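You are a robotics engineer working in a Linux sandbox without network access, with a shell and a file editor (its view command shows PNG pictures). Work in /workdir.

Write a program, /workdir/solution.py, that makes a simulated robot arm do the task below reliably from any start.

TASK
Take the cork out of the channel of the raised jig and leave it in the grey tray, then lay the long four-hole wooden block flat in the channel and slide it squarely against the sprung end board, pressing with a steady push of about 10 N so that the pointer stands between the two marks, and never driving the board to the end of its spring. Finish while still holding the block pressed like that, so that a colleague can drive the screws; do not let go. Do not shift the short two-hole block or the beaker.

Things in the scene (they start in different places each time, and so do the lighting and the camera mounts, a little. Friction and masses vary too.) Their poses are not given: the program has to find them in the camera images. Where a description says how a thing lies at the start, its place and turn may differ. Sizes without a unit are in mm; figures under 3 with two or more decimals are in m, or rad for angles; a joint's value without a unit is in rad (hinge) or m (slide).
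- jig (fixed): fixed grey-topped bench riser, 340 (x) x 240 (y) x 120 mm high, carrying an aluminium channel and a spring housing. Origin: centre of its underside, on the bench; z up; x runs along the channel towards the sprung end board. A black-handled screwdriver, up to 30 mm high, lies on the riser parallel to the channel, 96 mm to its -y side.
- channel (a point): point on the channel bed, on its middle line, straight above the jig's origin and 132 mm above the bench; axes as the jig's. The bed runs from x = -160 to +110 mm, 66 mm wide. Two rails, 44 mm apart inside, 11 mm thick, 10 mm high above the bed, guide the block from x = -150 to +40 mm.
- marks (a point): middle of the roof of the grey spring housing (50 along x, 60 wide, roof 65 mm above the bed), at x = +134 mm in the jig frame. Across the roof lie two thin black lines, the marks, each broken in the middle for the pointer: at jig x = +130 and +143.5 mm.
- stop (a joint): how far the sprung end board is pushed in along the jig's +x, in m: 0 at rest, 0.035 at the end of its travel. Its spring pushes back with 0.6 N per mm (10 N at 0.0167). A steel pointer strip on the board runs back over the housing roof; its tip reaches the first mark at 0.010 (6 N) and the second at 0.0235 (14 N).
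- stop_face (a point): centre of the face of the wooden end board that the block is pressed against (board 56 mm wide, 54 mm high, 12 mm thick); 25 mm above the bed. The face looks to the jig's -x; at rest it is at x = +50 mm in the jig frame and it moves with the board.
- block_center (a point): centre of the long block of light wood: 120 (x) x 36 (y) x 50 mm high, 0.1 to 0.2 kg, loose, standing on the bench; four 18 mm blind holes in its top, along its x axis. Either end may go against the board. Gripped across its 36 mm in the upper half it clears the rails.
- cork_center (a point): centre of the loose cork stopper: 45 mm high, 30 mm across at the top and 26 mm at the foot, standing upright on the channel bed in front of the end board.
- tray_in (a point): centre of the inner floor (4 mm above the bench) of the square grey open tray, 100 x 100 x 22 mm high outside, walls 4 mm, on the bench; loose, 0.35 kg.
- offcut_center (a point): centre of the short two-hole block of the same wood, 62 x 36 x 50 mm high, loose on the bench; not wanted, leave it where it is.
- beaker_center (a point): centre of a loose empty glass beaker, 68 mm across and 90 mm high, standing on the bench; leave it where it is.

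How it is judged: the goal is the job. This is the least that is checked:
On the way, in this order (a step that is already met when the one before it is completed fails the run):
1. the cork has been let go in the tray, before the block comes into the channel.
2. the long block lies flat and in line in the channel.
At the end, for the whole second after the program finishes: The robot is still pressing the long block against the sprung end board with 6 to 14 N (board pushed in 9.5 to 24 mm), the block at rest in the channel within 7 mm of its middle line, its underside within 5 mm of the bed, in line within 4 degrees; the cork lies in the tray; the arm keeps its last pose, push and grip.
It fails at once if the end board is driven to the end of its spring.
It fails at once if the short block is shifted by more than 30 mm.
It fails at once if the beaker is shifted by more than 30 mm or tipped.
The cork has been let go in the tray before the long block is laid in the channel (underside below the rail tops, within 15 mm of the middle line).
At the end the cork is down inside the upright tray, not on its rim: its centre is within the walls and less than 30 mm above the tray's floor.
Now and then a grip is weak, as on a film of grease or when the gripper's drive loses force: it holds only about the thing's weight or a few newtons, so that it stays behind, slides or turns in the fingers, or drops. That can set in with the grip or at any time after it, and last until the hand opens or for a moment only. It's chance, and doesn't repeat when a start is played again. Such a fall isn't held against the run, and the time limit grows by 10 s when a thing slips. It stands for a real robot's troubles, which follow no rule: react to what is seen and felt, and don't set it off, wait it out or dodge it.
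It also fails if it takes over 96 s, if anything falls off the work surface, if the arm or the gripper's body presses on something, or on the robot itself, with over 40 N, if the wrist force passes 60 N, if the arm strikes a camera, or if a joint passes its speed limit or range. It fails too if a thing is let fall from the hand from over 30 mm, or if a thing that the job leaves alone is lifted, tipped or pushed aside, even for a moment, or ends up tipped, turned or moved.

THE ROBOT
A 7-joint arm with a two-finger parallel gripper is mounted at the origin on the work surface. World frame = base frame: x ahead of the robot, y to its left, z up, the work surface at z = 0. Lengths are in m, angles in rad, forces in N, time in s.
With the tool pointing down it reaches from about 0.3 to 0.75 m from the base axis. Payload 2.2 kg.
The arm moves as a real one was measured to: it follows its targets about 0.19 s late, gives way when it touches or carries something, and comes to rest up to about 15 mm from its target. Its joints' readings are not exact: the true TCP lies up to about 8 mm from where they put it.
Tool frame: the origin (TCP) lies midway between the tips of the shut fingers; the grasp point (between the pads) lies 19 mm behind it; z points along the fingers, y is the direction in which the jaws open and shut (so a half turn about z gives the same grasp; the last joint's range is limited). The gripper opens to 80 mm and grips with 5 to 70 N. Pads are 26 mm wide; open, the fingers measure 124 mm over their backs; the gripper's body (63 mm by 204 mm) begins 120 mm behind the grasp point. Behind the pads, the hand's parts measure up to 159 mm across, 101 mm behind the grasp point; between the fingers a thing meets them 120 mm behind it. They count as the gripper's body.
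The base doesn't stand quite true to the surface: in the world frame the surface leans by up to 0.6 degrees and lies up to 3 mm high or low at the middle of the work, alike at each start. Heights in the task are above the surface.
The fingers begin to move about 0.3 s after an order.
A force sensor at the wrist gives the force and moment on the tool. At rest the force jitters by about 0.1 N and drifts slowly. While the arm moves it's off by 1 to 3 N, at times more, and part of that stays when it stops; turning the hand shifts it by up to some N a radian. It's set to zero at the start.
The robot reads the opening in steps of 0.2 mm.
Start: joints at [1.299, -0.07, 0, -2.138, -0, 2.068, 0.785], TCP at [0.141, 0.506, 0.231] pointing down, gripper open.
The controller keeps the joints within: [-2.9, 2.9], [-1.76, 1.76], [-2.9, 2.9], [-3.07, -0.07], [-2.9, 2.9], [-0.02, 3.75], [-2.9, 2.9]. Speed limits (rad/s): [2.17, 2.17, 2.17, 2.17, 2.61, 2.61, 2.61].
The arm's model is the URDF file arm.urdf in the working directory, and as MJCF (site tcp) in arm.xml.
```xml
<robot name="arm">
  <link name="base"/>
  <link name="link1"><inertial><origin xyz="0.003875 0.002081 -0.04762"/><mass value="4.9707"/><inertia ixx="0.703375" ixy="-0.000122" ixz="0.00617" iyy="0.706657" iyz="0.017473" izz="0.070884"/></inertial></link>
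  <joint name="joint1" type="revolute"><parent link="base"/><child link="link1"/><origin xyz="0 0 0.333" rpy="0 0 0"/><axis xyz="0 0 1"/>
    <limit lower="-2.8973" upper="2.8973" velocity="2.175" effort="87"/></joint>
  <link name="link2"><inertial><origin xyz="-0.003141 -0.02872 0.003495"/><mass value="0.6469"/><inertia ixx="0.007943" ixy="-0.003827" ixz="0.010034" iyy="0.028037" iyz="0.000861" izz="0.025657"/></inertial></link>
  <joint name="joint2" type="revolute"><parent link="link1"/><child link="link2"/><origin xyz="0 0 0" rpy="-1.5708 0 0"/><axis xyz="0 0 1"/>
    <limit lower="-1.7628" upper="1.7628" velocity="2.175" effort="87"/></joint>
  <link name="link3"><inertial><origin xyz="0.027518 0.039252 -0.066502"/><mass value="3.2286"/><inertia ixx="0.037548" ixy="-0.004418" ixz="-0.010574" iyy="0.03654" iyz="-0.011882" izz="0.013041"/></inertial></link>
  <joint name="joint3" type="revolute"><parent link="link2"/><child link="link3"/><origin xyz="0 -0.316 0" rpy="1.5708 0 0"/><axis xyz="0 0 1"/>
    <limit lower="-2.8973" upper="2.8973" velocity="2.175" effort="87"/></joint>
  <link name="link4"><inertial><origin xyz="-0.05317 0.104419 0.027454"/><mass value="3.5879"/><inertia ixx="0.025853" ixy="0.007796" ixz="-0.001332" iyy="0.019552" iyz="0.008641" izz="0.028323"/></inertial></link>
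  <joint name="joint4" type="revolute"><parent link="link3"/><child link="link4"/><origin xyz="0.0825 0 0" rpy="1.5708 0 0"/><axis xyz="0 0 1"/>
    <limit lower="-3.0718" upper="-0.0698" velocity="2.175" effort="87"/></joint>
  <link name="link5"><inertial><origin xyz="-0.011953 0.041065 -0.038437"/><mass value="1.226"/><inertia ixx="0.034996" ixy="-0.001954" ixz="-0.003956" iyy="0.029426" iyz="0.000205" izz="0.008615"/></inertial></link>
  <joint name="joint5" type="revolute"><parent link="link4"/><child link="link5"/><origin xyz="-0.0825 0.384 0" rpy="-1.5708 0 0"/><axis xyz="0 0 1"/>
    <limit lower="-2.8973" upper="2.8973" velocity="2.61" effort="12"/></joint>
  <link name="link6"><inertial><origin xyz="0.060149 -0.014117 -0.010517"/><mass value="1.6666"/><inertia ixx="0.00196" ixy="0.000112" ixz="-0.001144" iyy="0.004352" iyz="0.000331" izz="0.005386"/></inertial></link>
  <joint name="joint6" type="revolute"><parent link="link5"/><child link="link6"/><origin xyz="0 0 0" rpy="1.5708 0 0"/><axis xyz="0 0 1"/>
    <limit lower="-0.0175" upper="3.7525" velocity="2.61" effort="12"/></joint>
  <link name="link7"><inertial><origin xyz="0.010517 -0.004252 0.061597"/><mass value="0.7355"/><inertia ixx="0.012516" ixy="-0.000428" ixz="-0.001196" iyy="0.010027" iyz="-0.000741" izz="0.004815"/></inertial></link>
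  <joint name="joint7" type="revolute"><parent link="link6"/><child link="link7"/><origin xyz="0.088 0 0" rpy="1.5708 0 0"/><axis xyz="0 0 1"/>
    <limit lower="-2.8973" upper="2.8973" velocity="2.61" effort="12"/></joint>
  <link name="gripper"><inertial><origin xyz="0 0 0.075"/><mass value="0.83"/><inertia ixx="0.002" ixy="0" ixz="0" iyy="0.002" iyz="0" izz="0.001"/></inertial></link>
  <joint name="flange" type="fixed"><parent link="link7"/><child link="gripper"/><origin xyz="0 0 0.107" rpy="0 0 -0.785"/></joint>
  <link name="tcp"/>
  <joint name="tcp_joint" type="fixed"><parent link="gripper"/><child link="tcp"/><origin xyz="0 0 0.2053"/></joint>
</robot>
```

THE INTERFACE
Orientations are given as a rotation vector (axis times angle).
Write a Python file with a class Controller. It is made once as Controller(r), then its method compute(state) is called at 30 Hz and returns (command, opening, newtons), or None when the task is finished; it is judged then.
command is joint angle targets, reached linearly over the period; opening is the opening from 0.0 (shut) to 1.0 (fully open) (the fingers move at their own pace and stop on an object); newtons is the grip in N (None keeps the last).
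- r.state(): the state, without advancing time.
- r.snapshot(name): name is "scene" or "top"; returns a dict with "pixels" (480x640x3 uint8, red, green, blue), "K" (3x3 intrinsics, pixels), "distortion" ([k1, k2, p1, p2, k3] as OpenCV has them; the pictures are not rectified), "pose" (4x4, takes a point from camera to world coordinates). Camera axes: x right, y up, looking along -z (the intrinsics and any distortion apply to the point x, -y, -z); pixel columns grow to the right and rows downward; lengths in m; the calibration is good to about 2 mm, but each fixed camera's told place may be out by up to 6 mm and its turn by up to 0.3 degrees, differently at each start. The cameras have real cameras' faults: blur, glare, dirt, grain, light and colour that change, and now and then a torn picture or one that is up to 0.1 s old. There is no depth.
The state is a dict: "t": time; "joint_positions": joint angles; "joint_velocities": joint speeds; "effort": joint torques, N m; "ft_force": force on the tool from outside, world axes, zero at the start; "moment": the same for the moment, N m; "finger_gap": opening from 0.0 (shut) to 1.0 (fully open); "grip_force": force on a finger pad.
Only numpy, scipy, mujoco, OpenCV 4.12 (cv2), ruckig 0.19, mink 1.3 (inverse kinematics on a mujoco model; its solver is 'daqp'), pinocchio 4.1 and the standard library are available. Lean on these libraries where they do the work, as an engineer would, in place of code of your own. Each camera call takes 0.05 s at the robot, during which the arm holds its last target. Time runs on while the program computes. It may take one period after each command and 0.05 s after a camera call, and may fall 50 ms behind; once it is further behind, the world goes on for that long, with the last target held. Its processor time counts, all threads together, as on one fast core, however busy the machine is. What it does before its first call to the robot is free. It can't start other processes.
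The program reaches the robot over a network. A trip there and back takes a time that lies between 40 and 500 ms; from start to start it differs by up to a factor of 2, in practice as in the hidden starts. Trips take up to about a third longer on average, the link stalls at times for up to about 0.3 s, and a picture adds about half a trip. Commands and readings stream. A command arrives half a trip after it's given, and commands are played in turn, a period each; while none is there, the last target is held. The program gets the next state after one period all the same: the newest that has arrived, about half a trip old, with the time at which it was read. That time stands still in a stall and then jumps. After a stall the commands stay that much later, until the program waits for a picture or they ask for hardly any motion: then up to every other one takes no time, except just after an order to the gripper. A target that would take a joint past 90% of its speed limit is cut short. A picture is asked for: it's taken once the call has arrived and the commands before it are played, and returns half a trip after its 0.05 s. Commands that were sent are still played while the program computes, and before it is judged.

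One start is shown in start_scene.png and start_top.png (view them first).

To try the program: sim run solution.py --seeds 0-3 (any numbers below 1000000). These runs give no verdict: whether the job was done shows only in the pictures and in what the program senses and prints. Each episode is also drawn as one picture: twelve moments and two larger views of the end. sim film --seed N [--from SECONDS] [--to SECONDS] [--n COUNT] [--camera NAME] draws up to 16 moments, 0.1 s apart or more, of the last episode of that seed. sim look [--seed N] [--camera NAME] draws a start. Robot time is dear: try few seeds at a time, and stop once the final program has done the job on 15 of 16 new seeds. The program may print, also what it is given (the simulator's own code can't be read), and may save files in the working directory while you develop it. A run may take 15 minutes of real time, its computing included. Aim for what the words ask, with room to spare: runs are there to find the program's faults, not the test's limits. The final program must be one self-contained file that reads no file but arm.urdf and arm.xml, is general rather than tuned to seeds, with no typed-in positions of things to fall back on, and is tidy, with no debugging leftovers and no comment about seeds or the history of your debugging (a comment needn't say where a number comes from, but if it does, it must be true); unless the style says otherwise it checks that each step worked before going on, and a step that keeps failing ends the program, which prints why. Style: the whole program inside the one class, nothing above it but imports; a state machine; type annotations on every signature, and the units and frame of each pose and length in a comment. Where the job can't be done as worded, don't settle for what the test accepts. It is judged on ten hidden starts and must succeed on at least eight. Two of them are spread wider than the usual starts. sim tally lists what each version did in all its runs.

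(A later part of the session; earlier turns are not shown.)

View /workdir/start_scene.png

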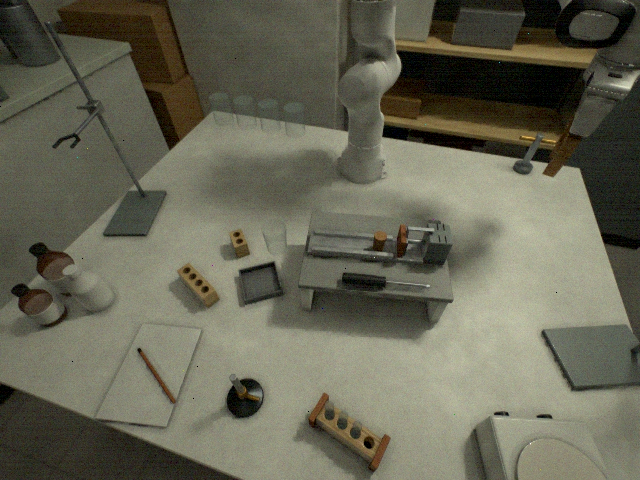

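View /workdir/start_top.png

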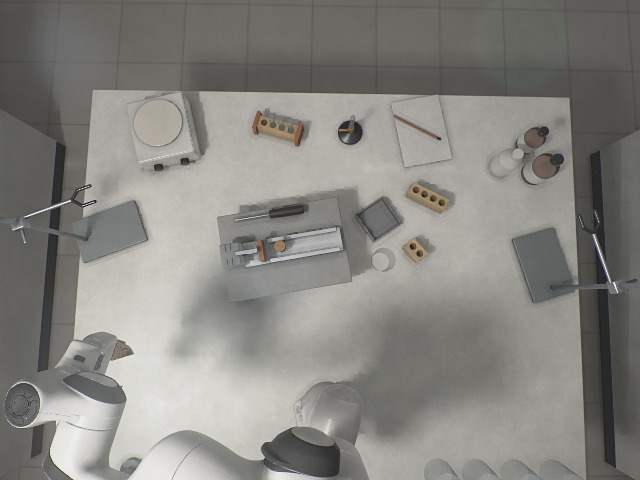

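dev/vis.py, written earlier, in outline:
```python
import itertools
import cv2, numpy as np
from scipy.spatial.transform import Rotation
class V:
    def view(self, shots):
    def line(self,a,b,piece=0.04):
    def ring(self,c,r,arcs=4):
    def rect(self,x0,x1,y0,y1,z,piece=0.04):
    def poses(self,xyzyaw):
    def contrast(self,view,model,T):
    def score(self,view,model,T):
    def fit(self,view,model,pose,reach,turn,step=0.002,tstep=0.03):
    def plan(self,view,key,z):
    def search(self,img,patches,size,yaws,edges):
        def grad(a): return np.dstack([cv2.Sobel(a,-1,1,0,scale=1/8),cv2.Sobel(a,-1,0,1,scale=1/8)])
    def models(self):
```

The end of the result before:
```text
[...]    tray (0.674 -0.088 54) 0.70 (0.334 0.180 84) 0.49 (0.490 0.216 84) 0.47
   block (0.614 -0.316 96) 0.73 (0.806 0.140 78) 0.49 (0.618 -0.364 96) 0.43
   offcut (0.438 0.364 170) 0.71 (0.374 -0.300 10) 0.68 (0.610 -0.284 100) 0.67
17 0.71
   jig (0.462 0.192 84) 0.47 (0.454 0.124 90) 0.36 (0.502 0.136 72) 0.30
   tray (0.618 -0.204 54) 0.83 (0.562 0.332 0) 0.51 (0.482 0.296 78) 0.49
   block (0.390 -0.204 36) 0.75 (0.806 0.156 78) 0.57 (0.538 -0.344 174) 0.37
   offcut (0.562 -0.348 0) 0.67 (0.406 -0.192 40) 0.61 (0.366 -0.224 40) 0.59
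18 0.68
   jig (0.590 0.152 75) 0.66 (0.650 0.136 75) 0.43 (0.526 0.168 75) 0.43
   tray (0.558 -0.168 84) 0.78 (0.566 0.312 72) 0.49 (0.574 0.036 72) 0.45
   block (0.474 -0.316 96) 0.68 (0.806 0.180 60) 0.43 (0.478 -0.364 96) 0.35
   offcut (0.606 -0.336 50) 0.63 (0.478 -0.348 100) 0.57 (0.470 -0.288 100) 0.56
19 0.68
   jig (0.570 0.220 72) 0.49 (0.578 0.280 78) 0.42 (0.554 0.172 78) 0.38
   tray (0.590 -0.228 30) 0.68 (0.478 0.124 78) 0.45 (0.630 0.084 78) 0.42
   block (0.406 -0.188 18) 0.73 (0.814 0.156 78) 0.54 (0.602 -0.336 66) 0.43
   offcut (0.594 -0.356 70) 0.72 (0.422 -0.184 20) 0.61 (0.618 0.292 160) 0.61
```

```bash
cd /workdir; cat > dev/vis2.py <<'E'
import sys; sys.path.insert(0,'dev')
from vis import *
import pickle,glob,time
v=V(); M=v.models(); ims=[]; res=[]
for i,f in enumerate(sorted(glob.glob('data/cap_*.pkl'))):
    d=pickle.load(open(f,'rb')); 
    top,sc=v.view(d['top'][:2]),v.view(d['scene'][:2])
    c={}
    c['jig']=v.search(v.plan(top,'grey',.12),[(0,0,.17,.12,-1)],.43,np.radians(np.arange(0,180,3)),True)
    c['jig']=[(p+[0,0,0,a],s) for p,s in c['jig'][:2] for a in (0,np.pi)]
    c['tray']=v.search(v.plan(top,'grey',.022),[(0,0,.05,.05,-1)],.16,np.radians(np.arange(0,90,6)),True)[:2]
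    w=v.plan(top,'wood',.05)
    c['block']=v.search(w,[(0,0,.06,.02,1)],.16,np.radians(np.arange(0,180,6)),True)[:2]
    c['offcut']=v.search(w,[(0,0,.033,.02,1)],.1,np.radians(np.arange(0,180,10)),True)[:3]
    t0=time.process_time(); out={}
    print(i)
    for k in c:
        fits=sorted([v.fit(top,M[k],p,.006,.06,.003,0.03) for p,_ in c[k]],key=lambda a:-a[1])
        p,s=fits[0]
        p2,s2=v.fit(sc,M[k],p,.018,.015,.003,0.015)
        out[k]=(p,p2)
        print('  ',k,p.round(3),[round(float(a[1]),2) for a in fits],'scene',((p2-p)*[1e3,1e3,1,57.3]).round(1),round(s2,2))
    print(time.process_time()-t0)
    res.append(out)
    if i in (3,8):
        row=[]
        for j,(vw,o) in enumerate(((top,(200,140)),(sc,(170,185)))):
            im=cv2.resize(np.clip(vw['rgb'][o[1]:o[1]+180,o[0]:o[0]+300,::-1]*1.1,0,255).astype(np.uint8),None,fx=3,fy=3,interpolation=cv2.INTER_CUBIC)
            for k in out: draw(im,vw,M[k],v.poses(out[k][j])[0],3,o=o)
            row.append(im)
        ims.append(np.hstack(row))
cv2.imwrite('pics/z.png',np.vstack(ims)); pickle.dump(res,open('data/fits.pk','wb'))
E
python dev/vis2.py
```

View /workdir/pics/z.png

```text
0
   jig [0.567 0.242 0.    1.84 ] [1.79, 1.56, 0.89, 0.85] scene [12.4 -9.4  0.  -0.1] 1.94
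   tray [ 0.495 -0.141  0.    -0.004] [2.28, 1.65] scene [16.9 -3.8  0.  -0.5] 2.38
   block [ 0.428 -0.315  0.     2.955] [2.15, 1.89] scene [11.6 -6.4  0.   0.5] 2.27
   offcut [ 0.586 -0.32   0.     0.42 ] [2.06, 2.05, 2.02] scene [10.9 -5.6  0.  -1.4] 2.08
0.05680497699999987
1
   jig [0.56  0.043 0.    1.264] [0.81, 0.81, 0.64, 0.57] scene [ 7.1 12.8  0.   1.6] 0.93
   tray [ 0.69  -0.084  0.     0.052] [1.99, 1.14] scene [-5.6 -5.6  0.   1.6] 2.04
   block [ 0.56  -0.362  0.     2.913] [2.34, 1.57] scene [-9.  -3.4  0.   0.1] 2.23
   offcut [ 0.534 -0.356  0.     2.901] [2.23, 2.02, 1.94] scene [-9.  -3.4  0.   1. ] 2.16
0.055976464000000004
2
   jig [0.579 0.198 0.    1.305] [1.98, 1.7, 1.59, 1.36] scene [-4.9  1.1  0.   0.1] 1.77
   tray [ 0.591 -0.14   0.     1.257] [2.28, 1.24] scene [ 6.  14.3  0.  -1.4] 2.23
   block [ 0.61  -0.309  0.     0.288] [2.3, 1.74] scene [-5.6  9.   0.  -0.5] 2.02
   offcut [ 0.389 -0.316  0.     0.338] [2.3, 2.2, 1.95] scene [-3.4  9.   0.  -1.4] 1.95
0.053750753000000095
3
   jig [0.654 0.085 0.    1.619] [1.13, 1.12, 0.97, 0.91] scene [-5.3  5.6  0.   0.3] 1.11
   tray [ 0.613 -0.275  0.     1.305] [2.12, 1.19] scene [14.6 18.8  0.  -0.5] 2.04
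   block [ 0.366 -0.232  0.     2.977] [2.37, 1.9] scene [2.3 6.4 0.  0.2] 1.79
   offcut [ 0.339 -0.228  0.     2.96 ] [2.26, 2.15, 2.06] scene [ 1.9  4.5  0.  -1.5] 1.72
0.05428699299999984
4
   jig [0.456 0.154 0.    1.421] [1.69, 1.49, 1.02, 0.88] scene [ 2.3 -1.5  0.   0.4] 1.85
   tray [ 0.569 -0.231  0.     1.208] [2.12, 1.38] scene [10.9  7.5  0.  -0.5] 2.31
   block [ 0.58  -0.401  0.     1.414] [2.02, 1.82] scene [ 6.  -2.6  0.  -0.5] 2.35
   offcut [ 0.446 -0.284  0.     0.274] [2.06, 1.93, 1.87] scene [ 4.1 -2.6  0.  -0.2] 2.35
0.05601991300000009
5
   jig [0.526 0.107 0.    1.29 ] [1.88, 1.67, 0.91, 0.87] scene [1.1 1.9 0.  0.5] 1.77
   tray [ 0.607 -0.232  0.     1.264] [2.38, 1.55] scene [ 9.   1.1  0.  -1.3] 2.25
   block [ 0.464 -0.377  0.     0.146] [2.56, 1.78] scene [ 3.7 -2.3  0.   0.3] 2.38
   offcut [ 0.589 -0.369  0.     0.998] [2.29, 2.21, 1.86] scene [ 5.6 -0.4  0.   0.6] 2.43
0.052983380999999774
6
   jig [0.494 0.171 0.    1.485] [2.04, 1.73, 1.08, 1.03] scene [ 6.   3.4  0.  -0.1] 1.91
   tray [ 0.677 -0.061  0.     1.279] [2.3, 1.48] scene [11.2  9.   0.   1.4] 1.85
   block [ 0.517 -0.259  0.     0.55 ] [2.28, 1.33] scene [ 5.3  3.7  0.  -0.5] 2.05
   offcut [ 0.38  -0.228  0.     0.449] [2.2, 2.13, 1.91] scene [6.8 4.5 0.  1.1] 2.05
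0.050033308999999804
7
   jig [0.454 0.11  0.    1.732] [1.86, 1.55, 1.19, 1.07] scene [8.6 1.9 0.  0.3] 1.64
   tray [ 0.595 -0.217  0.     0.872] [2.21, 1.41] scene [10.5 -1.9  0.  -0.2] 2.39
   block [ 0.409 -0.309  0.     2.154] [2.51, 1.89] scene [ 7.1  3.8  0.  -0.6] 2.48
   offcut [ 0.393 -0.286  0.     2.154] [2.4, 2.3, 2.16] scene [ 7.9  3.4  0.  -0.3] 2.37
0.049601787000000286
8
   jig [0.465 0.104 0.    1.444] [1.05, 0.99, 0.92, 0.85] scene [12.4 16.1  0.   0.1] 0.62
   tray [ 0.505 -0.149  0.     1.361] [2.22, 1.85] scene [11.6 10.9  0.  -1.6] 2.35
   block [ 0.497 -0.334  0.     1.687] [2.61, 1.9] scene [-3.   4.1  0.  -0.3] 2.23
   offcut [ 0.494 -0.307  0.     1.7  ] [2.49, 2.47, 2.14] scene [-3.   4.1  0.  -0.5] 2.12
0.04674202399999938
9
   jig [0.608 0.09  0.    1.728] [1.72, 1.44, 1.37, 1.25] scene [-7.5 -1.1  0.   0.4] 1.77
   tray [ 0.606 -0.167  0.     0.161] [1.84, 1.46] scene [-4.1 11.6  0.  -1.6] 2.1
   block [ 0.496 -0.217  0.     2.244] [2.32, 1.84] scene [-6.7  1.9  0.   0.5] 2.49
   offcut [ 0.513 -0.239  0.     2.239] [2.25, 2.2, 2.19] scene [-7.1  2.6  0.   1.3] 2.38
0.051788647999998716
10
   jig [0.477 0.057 0.    1.342] [1.4, 1.17, 1.12, 1.04] scene [ 7.1 18.   0.   0.1] 1.81
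   tray [ 0.547 -0.232  0.    -0.068] [1.96, 1.31] scene [7.9 7.5 0.  1.5] 2.22
   block [ 0.502 -0.374  0.     0.299] [2.25, 1.44] scene [5.3 4.9 0.  0.2] 2.39
   offcut [ 0.476 -0.382  0.     0.357] [2.11, 2.06, 1.89] scene [ 5.6  4.5  0.  -1.6] 2.31
0.054274922999999475
11
   jig [0.365 0.319 0.    1.365] [1.34, 1.25, 1.03, 0.93] scene [17.3 -6.7  0.  -0.5] 1.57
   tray [ 0.568 -0.065  0.     0.868] [2.33, 1.67] scene [ 3.4 -4.1  0.  -0.5] 2.36
   block [ 0.608 -0.337  0.     2.906] [2.72, 1.7] scene [ 3.4 -0.8  0.   0.3] 2.43
   offcut [ 0.581 -0.331  0.     2.911] [2.65, 2.57, 1.76] scene [ 4.1 -1.1  0.   0.6] 2.38
0.049602306000000596
12
   jig [0.567 0.158 0.    1.268] [1.49, 1.26, 0.82, 0.78] scene [ 6.  -1.9  0.   0.1] 1.74
   tray [ 0.534 -0.267  0.     0.965] [2.03, 1.01] scene [11.2 -3.   0.  -0.5] 2.52
   block [ 0.376 -0.323  0.     0.681] [2.01, 1.3] scene [ 6.  -1.5  0.   0. ] 2.62
   offcut [ 0.355 -0.34   0.     0.683] [1.9, 1.9, 1.82] scene [ 6.  -1.1  0.   0.5] 2.51
0.04586559300000026
13
   jig [0.547 0.097 0.    1.41 ] [1.71, 1.44, 1.36, 1.29] scene [-5.3 -3.4  0.   0.1] 1.8
   tray [ 0.612 -0.197  0.     0.258] [2.12, 1.28] scene [ 2.6  1.9  0.  -1. ] 2.14
   block [ 0.548 -0.454  0.     0.404] [2.0, 1.53] scene [-7.5 -0.4  0.  -0.1] 2.01
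   offcut [ 0.42  -0.324  0.     0.813] [2.14, 1.97, 1.92] scene [-6.  -0.7  0.  -1. ] 2.23
0.05358681199999893
14
   jig [0.437 0.247 0.    1.761] [1.49, 1.31, 1.05, 1.02] scene [12.8  0.   0.   1.6] 1.65
   tray [ 0.568 -0.228  0.     1.017] [2.17, 1.62] scene [ 8.2 15.   0.  -0.1] 2.34
   block [ 0.309 -0.335  0.     1.186] [2.44, 1.68] scene [5.2 1.5 0.  1. ] 2.25
   offcut [ 0.299 -0.36   0.     1.214] [2.35, 2.33, 2.21] scene [ 5.3  1.9  0.  -0.3] 2.26
0.053213901999999536
15
   jig [0.457 0.166 0.    1.283] [1.99, 1.76, 1.08, 1.04] scene [ 4.5 -3.   0.  -0.2] 1.93
   tray [ 0.602 -0.161  0.     1.189] [2.22, 1.3] scene [12.8  0.4  0.  -0.1] 2.58
   block [ 0.358 -0.323  0.     1.526] [2.61, 2.22] scene [4.1 1.1 0.  0.1] 2.39
   offcut [ 0.36  -0.295  0.     1.518] [2.53, 2.47, 2.45] scene [ 3.7 -0.4  0.   1. ] 2.29
0.04790877499999979
16
   jig [0.423 0.281 0.    1.466] [1.53, 1.34, 1.16, 0.97] scene [11.3  4.9  0.   0.1] 1.45
   tray [ 0.674 -0.085  0.     0.95 ] [2.29, 1.26] scene [11.2  6.8  0.   0.6] 1.86
   block [ 0.617 -0.323  0.     1.691] [2.5, 1.74] scene [ 9.4 16.1  0.  -0.2] 1.8
   offcut [ 0.373 -0.306  0.     0.178] [2.44, 2.1, 1.7] scene [11.6 15.   0.   1.2] 2.09
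0.046983774999999284
17
   jig [0.459 0.194 0.    1.481] [1.75, 1.6, 1.3, 1.2] scene [13.1 -4.9  0.  -0.1] 1.74
   tray [ 0.621 -0.206  0.     0.995] [2.27, 1.34] scene [18.8  3.   0.  -0.2] 2.25
   block [ 0.391 -0.205  0.     0.685] [2.37, 1.92] scene [13.5 -6.4  0.  -0.5] 2.42
   offcut [ 0.412 -0.188  0.     0.683] [2.28, 2.23, 2.02] scene [13.9 -6.4  0.  -0.4] 2.27
0.05195146999999878
18
   jig [0.588 0.151 0.    1.298] [1.86, 1.59, 1.04, 1.02] scene [ 5.6 -0.4  0.   0.3] 1.7
   tray [ 0.558 -0.169  0.     1.462] [2.11, 1.38] scene [11.6  7.9  0.  -0.6] 2.13
   block [ 0.476 -0.324  0.     1.687] [2.27, 1.65] scene [ 5.2  3.4  0.  -0.5] 2.34
   offcut [ 0.479 -0.351  0.     1.697] [2.18, 2.15, 2.11] scene [ 4.9  3.8  0.  -1.3] 2.31
0.05698409600000076
19
   jig [0.579 0.217 0.    1.29 ] [1.73, 1.45, 1.07, 1.06] scene [-4.5 -4.5  0.   0. ] 1.88
   tray [ 0.591 -0.225  0.     0.535] [2.24, 1.39] scene [-5.6 -4.9  0.   0.8] 2.43
   block [ 0.407 -0.194  0.     0.322] [2.6, 2.11] scene [-7.5 -3.8  0.  -0.5] 2.6
   offcut [ 0.433 -0.185  0.     0.315] [2.49, 2.36, 1.56] scene [-7.1 -3.8  0.   0.2] 2.55
0.05474724300000133
```

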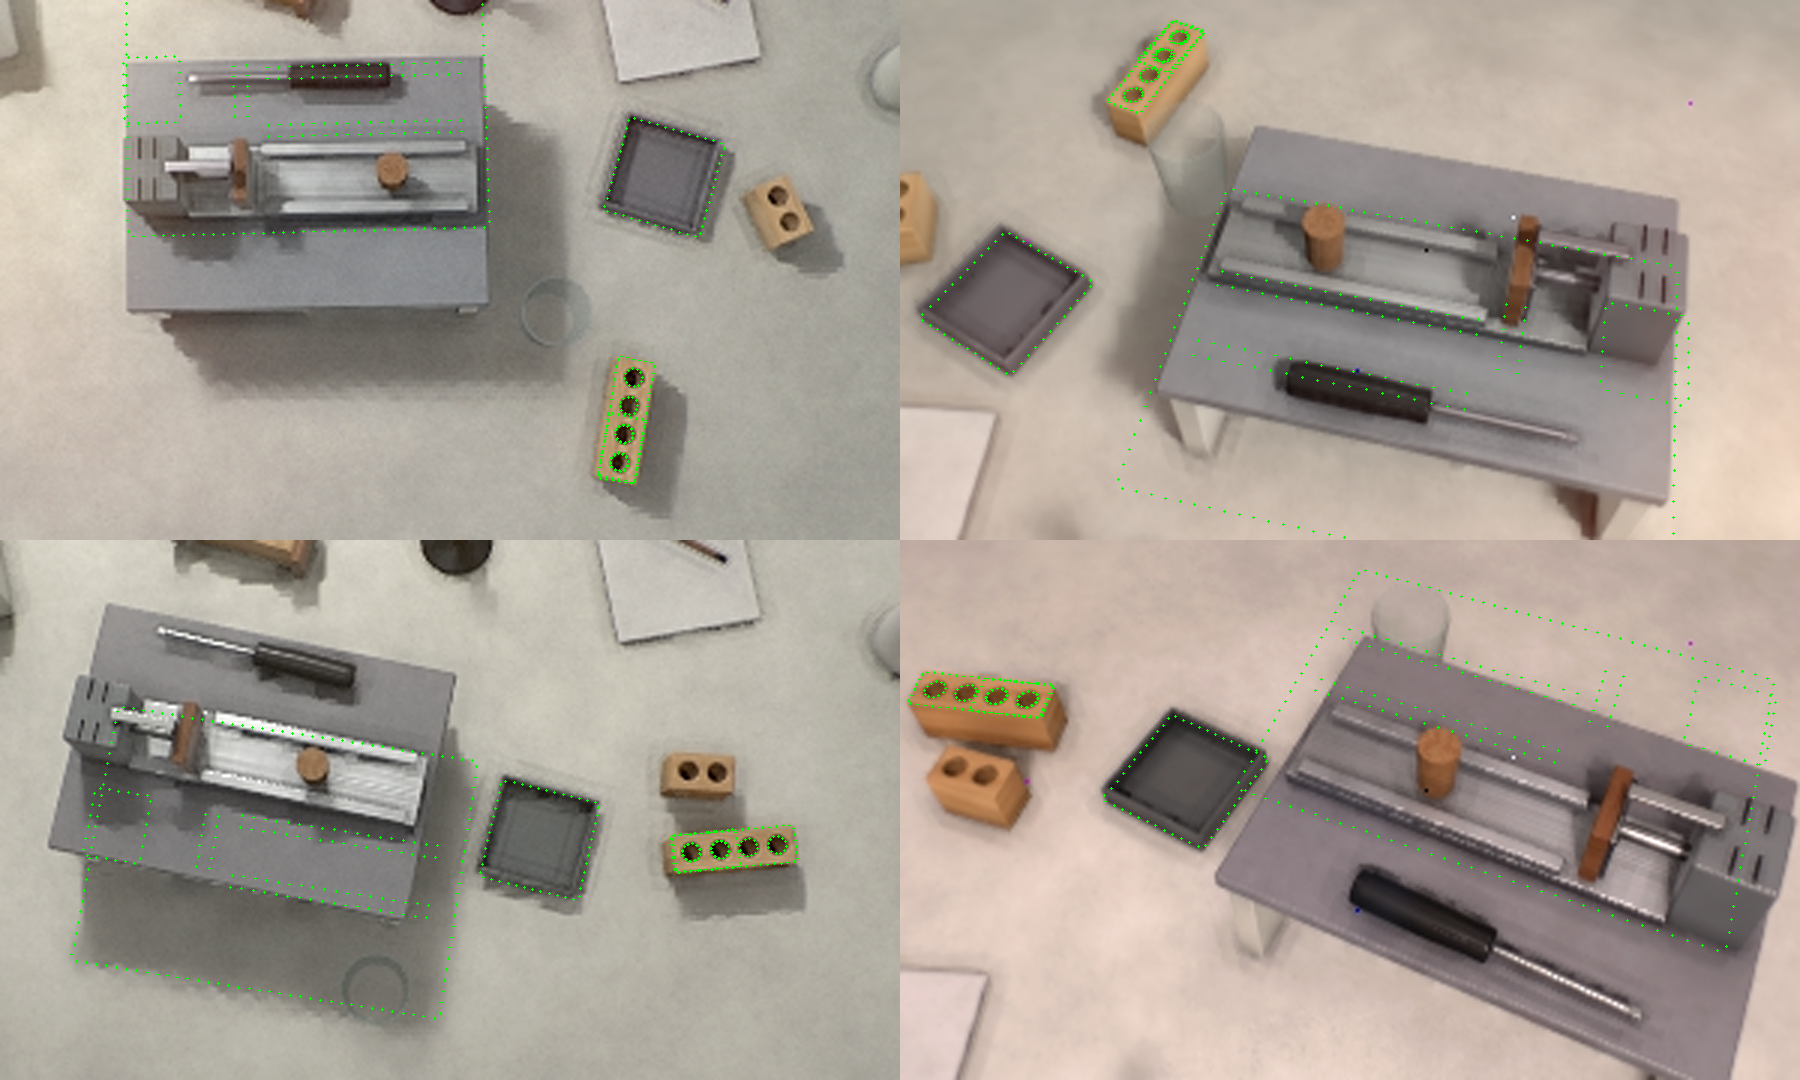

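```bash
cd /workdir; cat > dev/exp1.py <<'E'
import numpy as np, pickle, mujoco, time
from scipy.spatial.transform import Rotation as R
class Controller:
    def __init__(s,r):
        s.m=mujoco.MjModel.from_xml_path('arm.xml'); s.d=mujoco.MjData(s.m); s.r=r
        s.st=r.state(); s.q=s.st['joint_positions'].copy(); s.log=[]; s.pics=[]; s.op=1.
        s.g=s.run()
    def fk(s,q):
        s.d.qpos[:]=q; mujoco.mj_kinematics(s.m,s.d); mujoco.mj_comPos(s.m,s.d)
        return s.d.site_xpos[0].copy(), s.d.site_xmat[0].reshape(3,3).copy()
    def ik(s,x):
        Rt=R.from_euler('z',x[3]).as_matrix()@np.diag([1,-1,-1.]); q=s.q.copy()
        for _ in range(4):
            p,Rm=s.fk(q); J=np.zeros((6,7)); mujoco.mj_jacSite(s.m,s.d,J[:3],J[3:],0)
            e=np.r_[x[:3]-p,R.from_matrix(Rt@Rm.T).as_rotvec(),-q[2]]
            q+=np.linalg.solve(np.vstack([J,np.eye(7)[2]]),e)
        return q
    def mv(s,x,T,hold=1.2):
        a=s.x.copy(); x=np.array(x,float); n=int(T*30)
        for i in range(1,n+1+int(hold*30)):
            u=min(1,i/n); s.x=a+(x-a)*(10*u**3-15*u**4+6*u**5); s.q=s.ik(s.x); yield
    def pic(s):
        s.pics.append((s.r.snapshot('scene'),s.r.snapshot('top'),s.r.state()))
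    def run(s):
        p,Rm=s.fk(s.q); s.x=np.r_[p,np.arctan2(Rm[1,0],Rm[0,0])]; print(s.x)
        yield from s.mv([.2,.5,.3,s.x[3]],1,0)
        yield from s.mv([.5,.1,.27,1.45],2.5); s.pic()
        s.op=0.
        yield from s.mv([.42,.1,.22,1.45],1.2); s.pic()
        for d in (2,2,2,2,-2,-2,-2,-2,-2,-2):
            yield from s.mv(s.x+np.array([1,1,1,0])*d*1e-3,.2,.5)
        yield from s.mv(s.x+[0,-.08,0,0],4,.7)
        yield from s.mv(s.x+[0,0,-.06,0],3,.7)
        yield from s.mv([.42,.1,.24,0],1.5); s.pic()
        s.op=.7
        yield from s.mv([.42,.1,.24,.7],1.); s.pic()
        yield from s.mv([.5,-.3,.24,0],2.)
        yield from s.mv([.5,-.3,.12,0],1.); s.pic()
    def compute(s,st):
        s.st=st
        try: next(s.g)
        except StopIteration:
            pickle.dump((s.log,s.pics),open('/workdir/data/exp1.pk','wb')); return None
        s.log.append(dict(st,cmd=s.q.copy(),ref=s.x.copy(),p=s.fk(st['joint_positions'])[0],Rm=s.fk(st['joint_positions'])[1],op=s.op))
        return s.q,s.op,20
E
sim run dev/exp1.py --seeds 4
cat > dev/plot.py <<'E'
import cv2,numpy as np
def plot(t,panels,fn,W=1700,H=210):
    out=[]; cols=[(0,0,220),(0,150,0),(220,0,0),(0,150,200),(180,0,180),(150,150,0),(0,0,0)]
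    for name,y in panels:
        y=np.array(y,float).reshape(len(t),-1); im=np.full((H,W,3),255,np.uint8); lo,hi=np.nanmin(y),np.nanmax(y)+1e-9
        X=lambda a:60+(a-t[0])/(t[-1]-t[0])*(W-70); Y=lambda a:H-15-(a-lo)/(hi-lo)*(H-30)
        st=10**np.floor(np.log10((hi-lo)/2)); st*=1 if (hi-lo)/st<8 else 2 if (hi-lo)/st<14 else 5
        for g in np.arange(np.ceil(lo/st)*st,hi,st):
            cv2.line(im,(60,int(Y(g))),(W,int(Y(g))),(220,)*3); cv2.putText(im,f'{g:.3g}',(2,int(Y(g))+4),0,.4,(0,0,0))
        for g in np.arange(np.ceil(t[0]),t[-1],1 if t[-1]-t[0]<40 else 2):
            cv2.line(im,(int(X(g)),0),(int(X(g)),H),(220,)*3); cv2.putText(im,f'{g:.0f}',(int(X(g)),H-2),0,.4,(0,0,0))
        for k in range(y.shape[1]): cv2.polylines(im,[np.c_[X(t),Y(y[:,k])].astype(np.int32)],False,cols[k%7],1,cv2.LINE_AA)
        cv2.putText(im,name,(70,14),0,.5,(0,0,0)); out.append(im)
    cv2.imwrite(fn,np.vstack(out))
E
cat > dev/a1.py <<'E'
import sys; sys.path.insert(0,'dev')
from plot import *; import pickle
L,P=pickle.load(open('data/exp1.pk','rb')); g=lambda k:np.array([l[k] for l in L])
t=g('t')
plot(t,[('ref',g('ref')[:,:3]),('err mm',np.clip((g('p')-g('ref')[:,:3])*1e3,-20,20)),('q err mrad',np.clip((g('joint_positions')-g('cmd'))*1e3,-40,40)),('F',g('ft_force')),('M',g('moment')),('gap',np.c_[g('op'),g('finger_gap')])],'pics/p.png')
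ims=[]
for sc,tp,st in P:
    ims.append(cv2.resize(sc['pixels'][60:330,120:420,::-1],None,fx=2,fy=2,interpolation=cv2.INTER_CUBIC))
ims.append(cv2.resize(P[1][1]['pixels'][130:400,120:420,::-1],None,fx=2,fy=2))
cv2.imwrite('pics/z.png',np.vstack([np.hstack(ims[:3]),np.hstack(ims[3:])]))
E
python dev/a1.py
```

View /workdir/pics/p.png

View /workdir/pics/z.png

```text
seed 4: ran (40.57 s)
  peaks (forces smoothed over 0.04 s; joint_speed as a share of its limit): {'wrist_N': 2.45, 'joint_speed': 0.73}
  printed:
    [0.140864   0.50547369 0.23084624 1.29901474]
seed 4 drawn, picture: /workdir/pics/film_21_4.png
1 run
```

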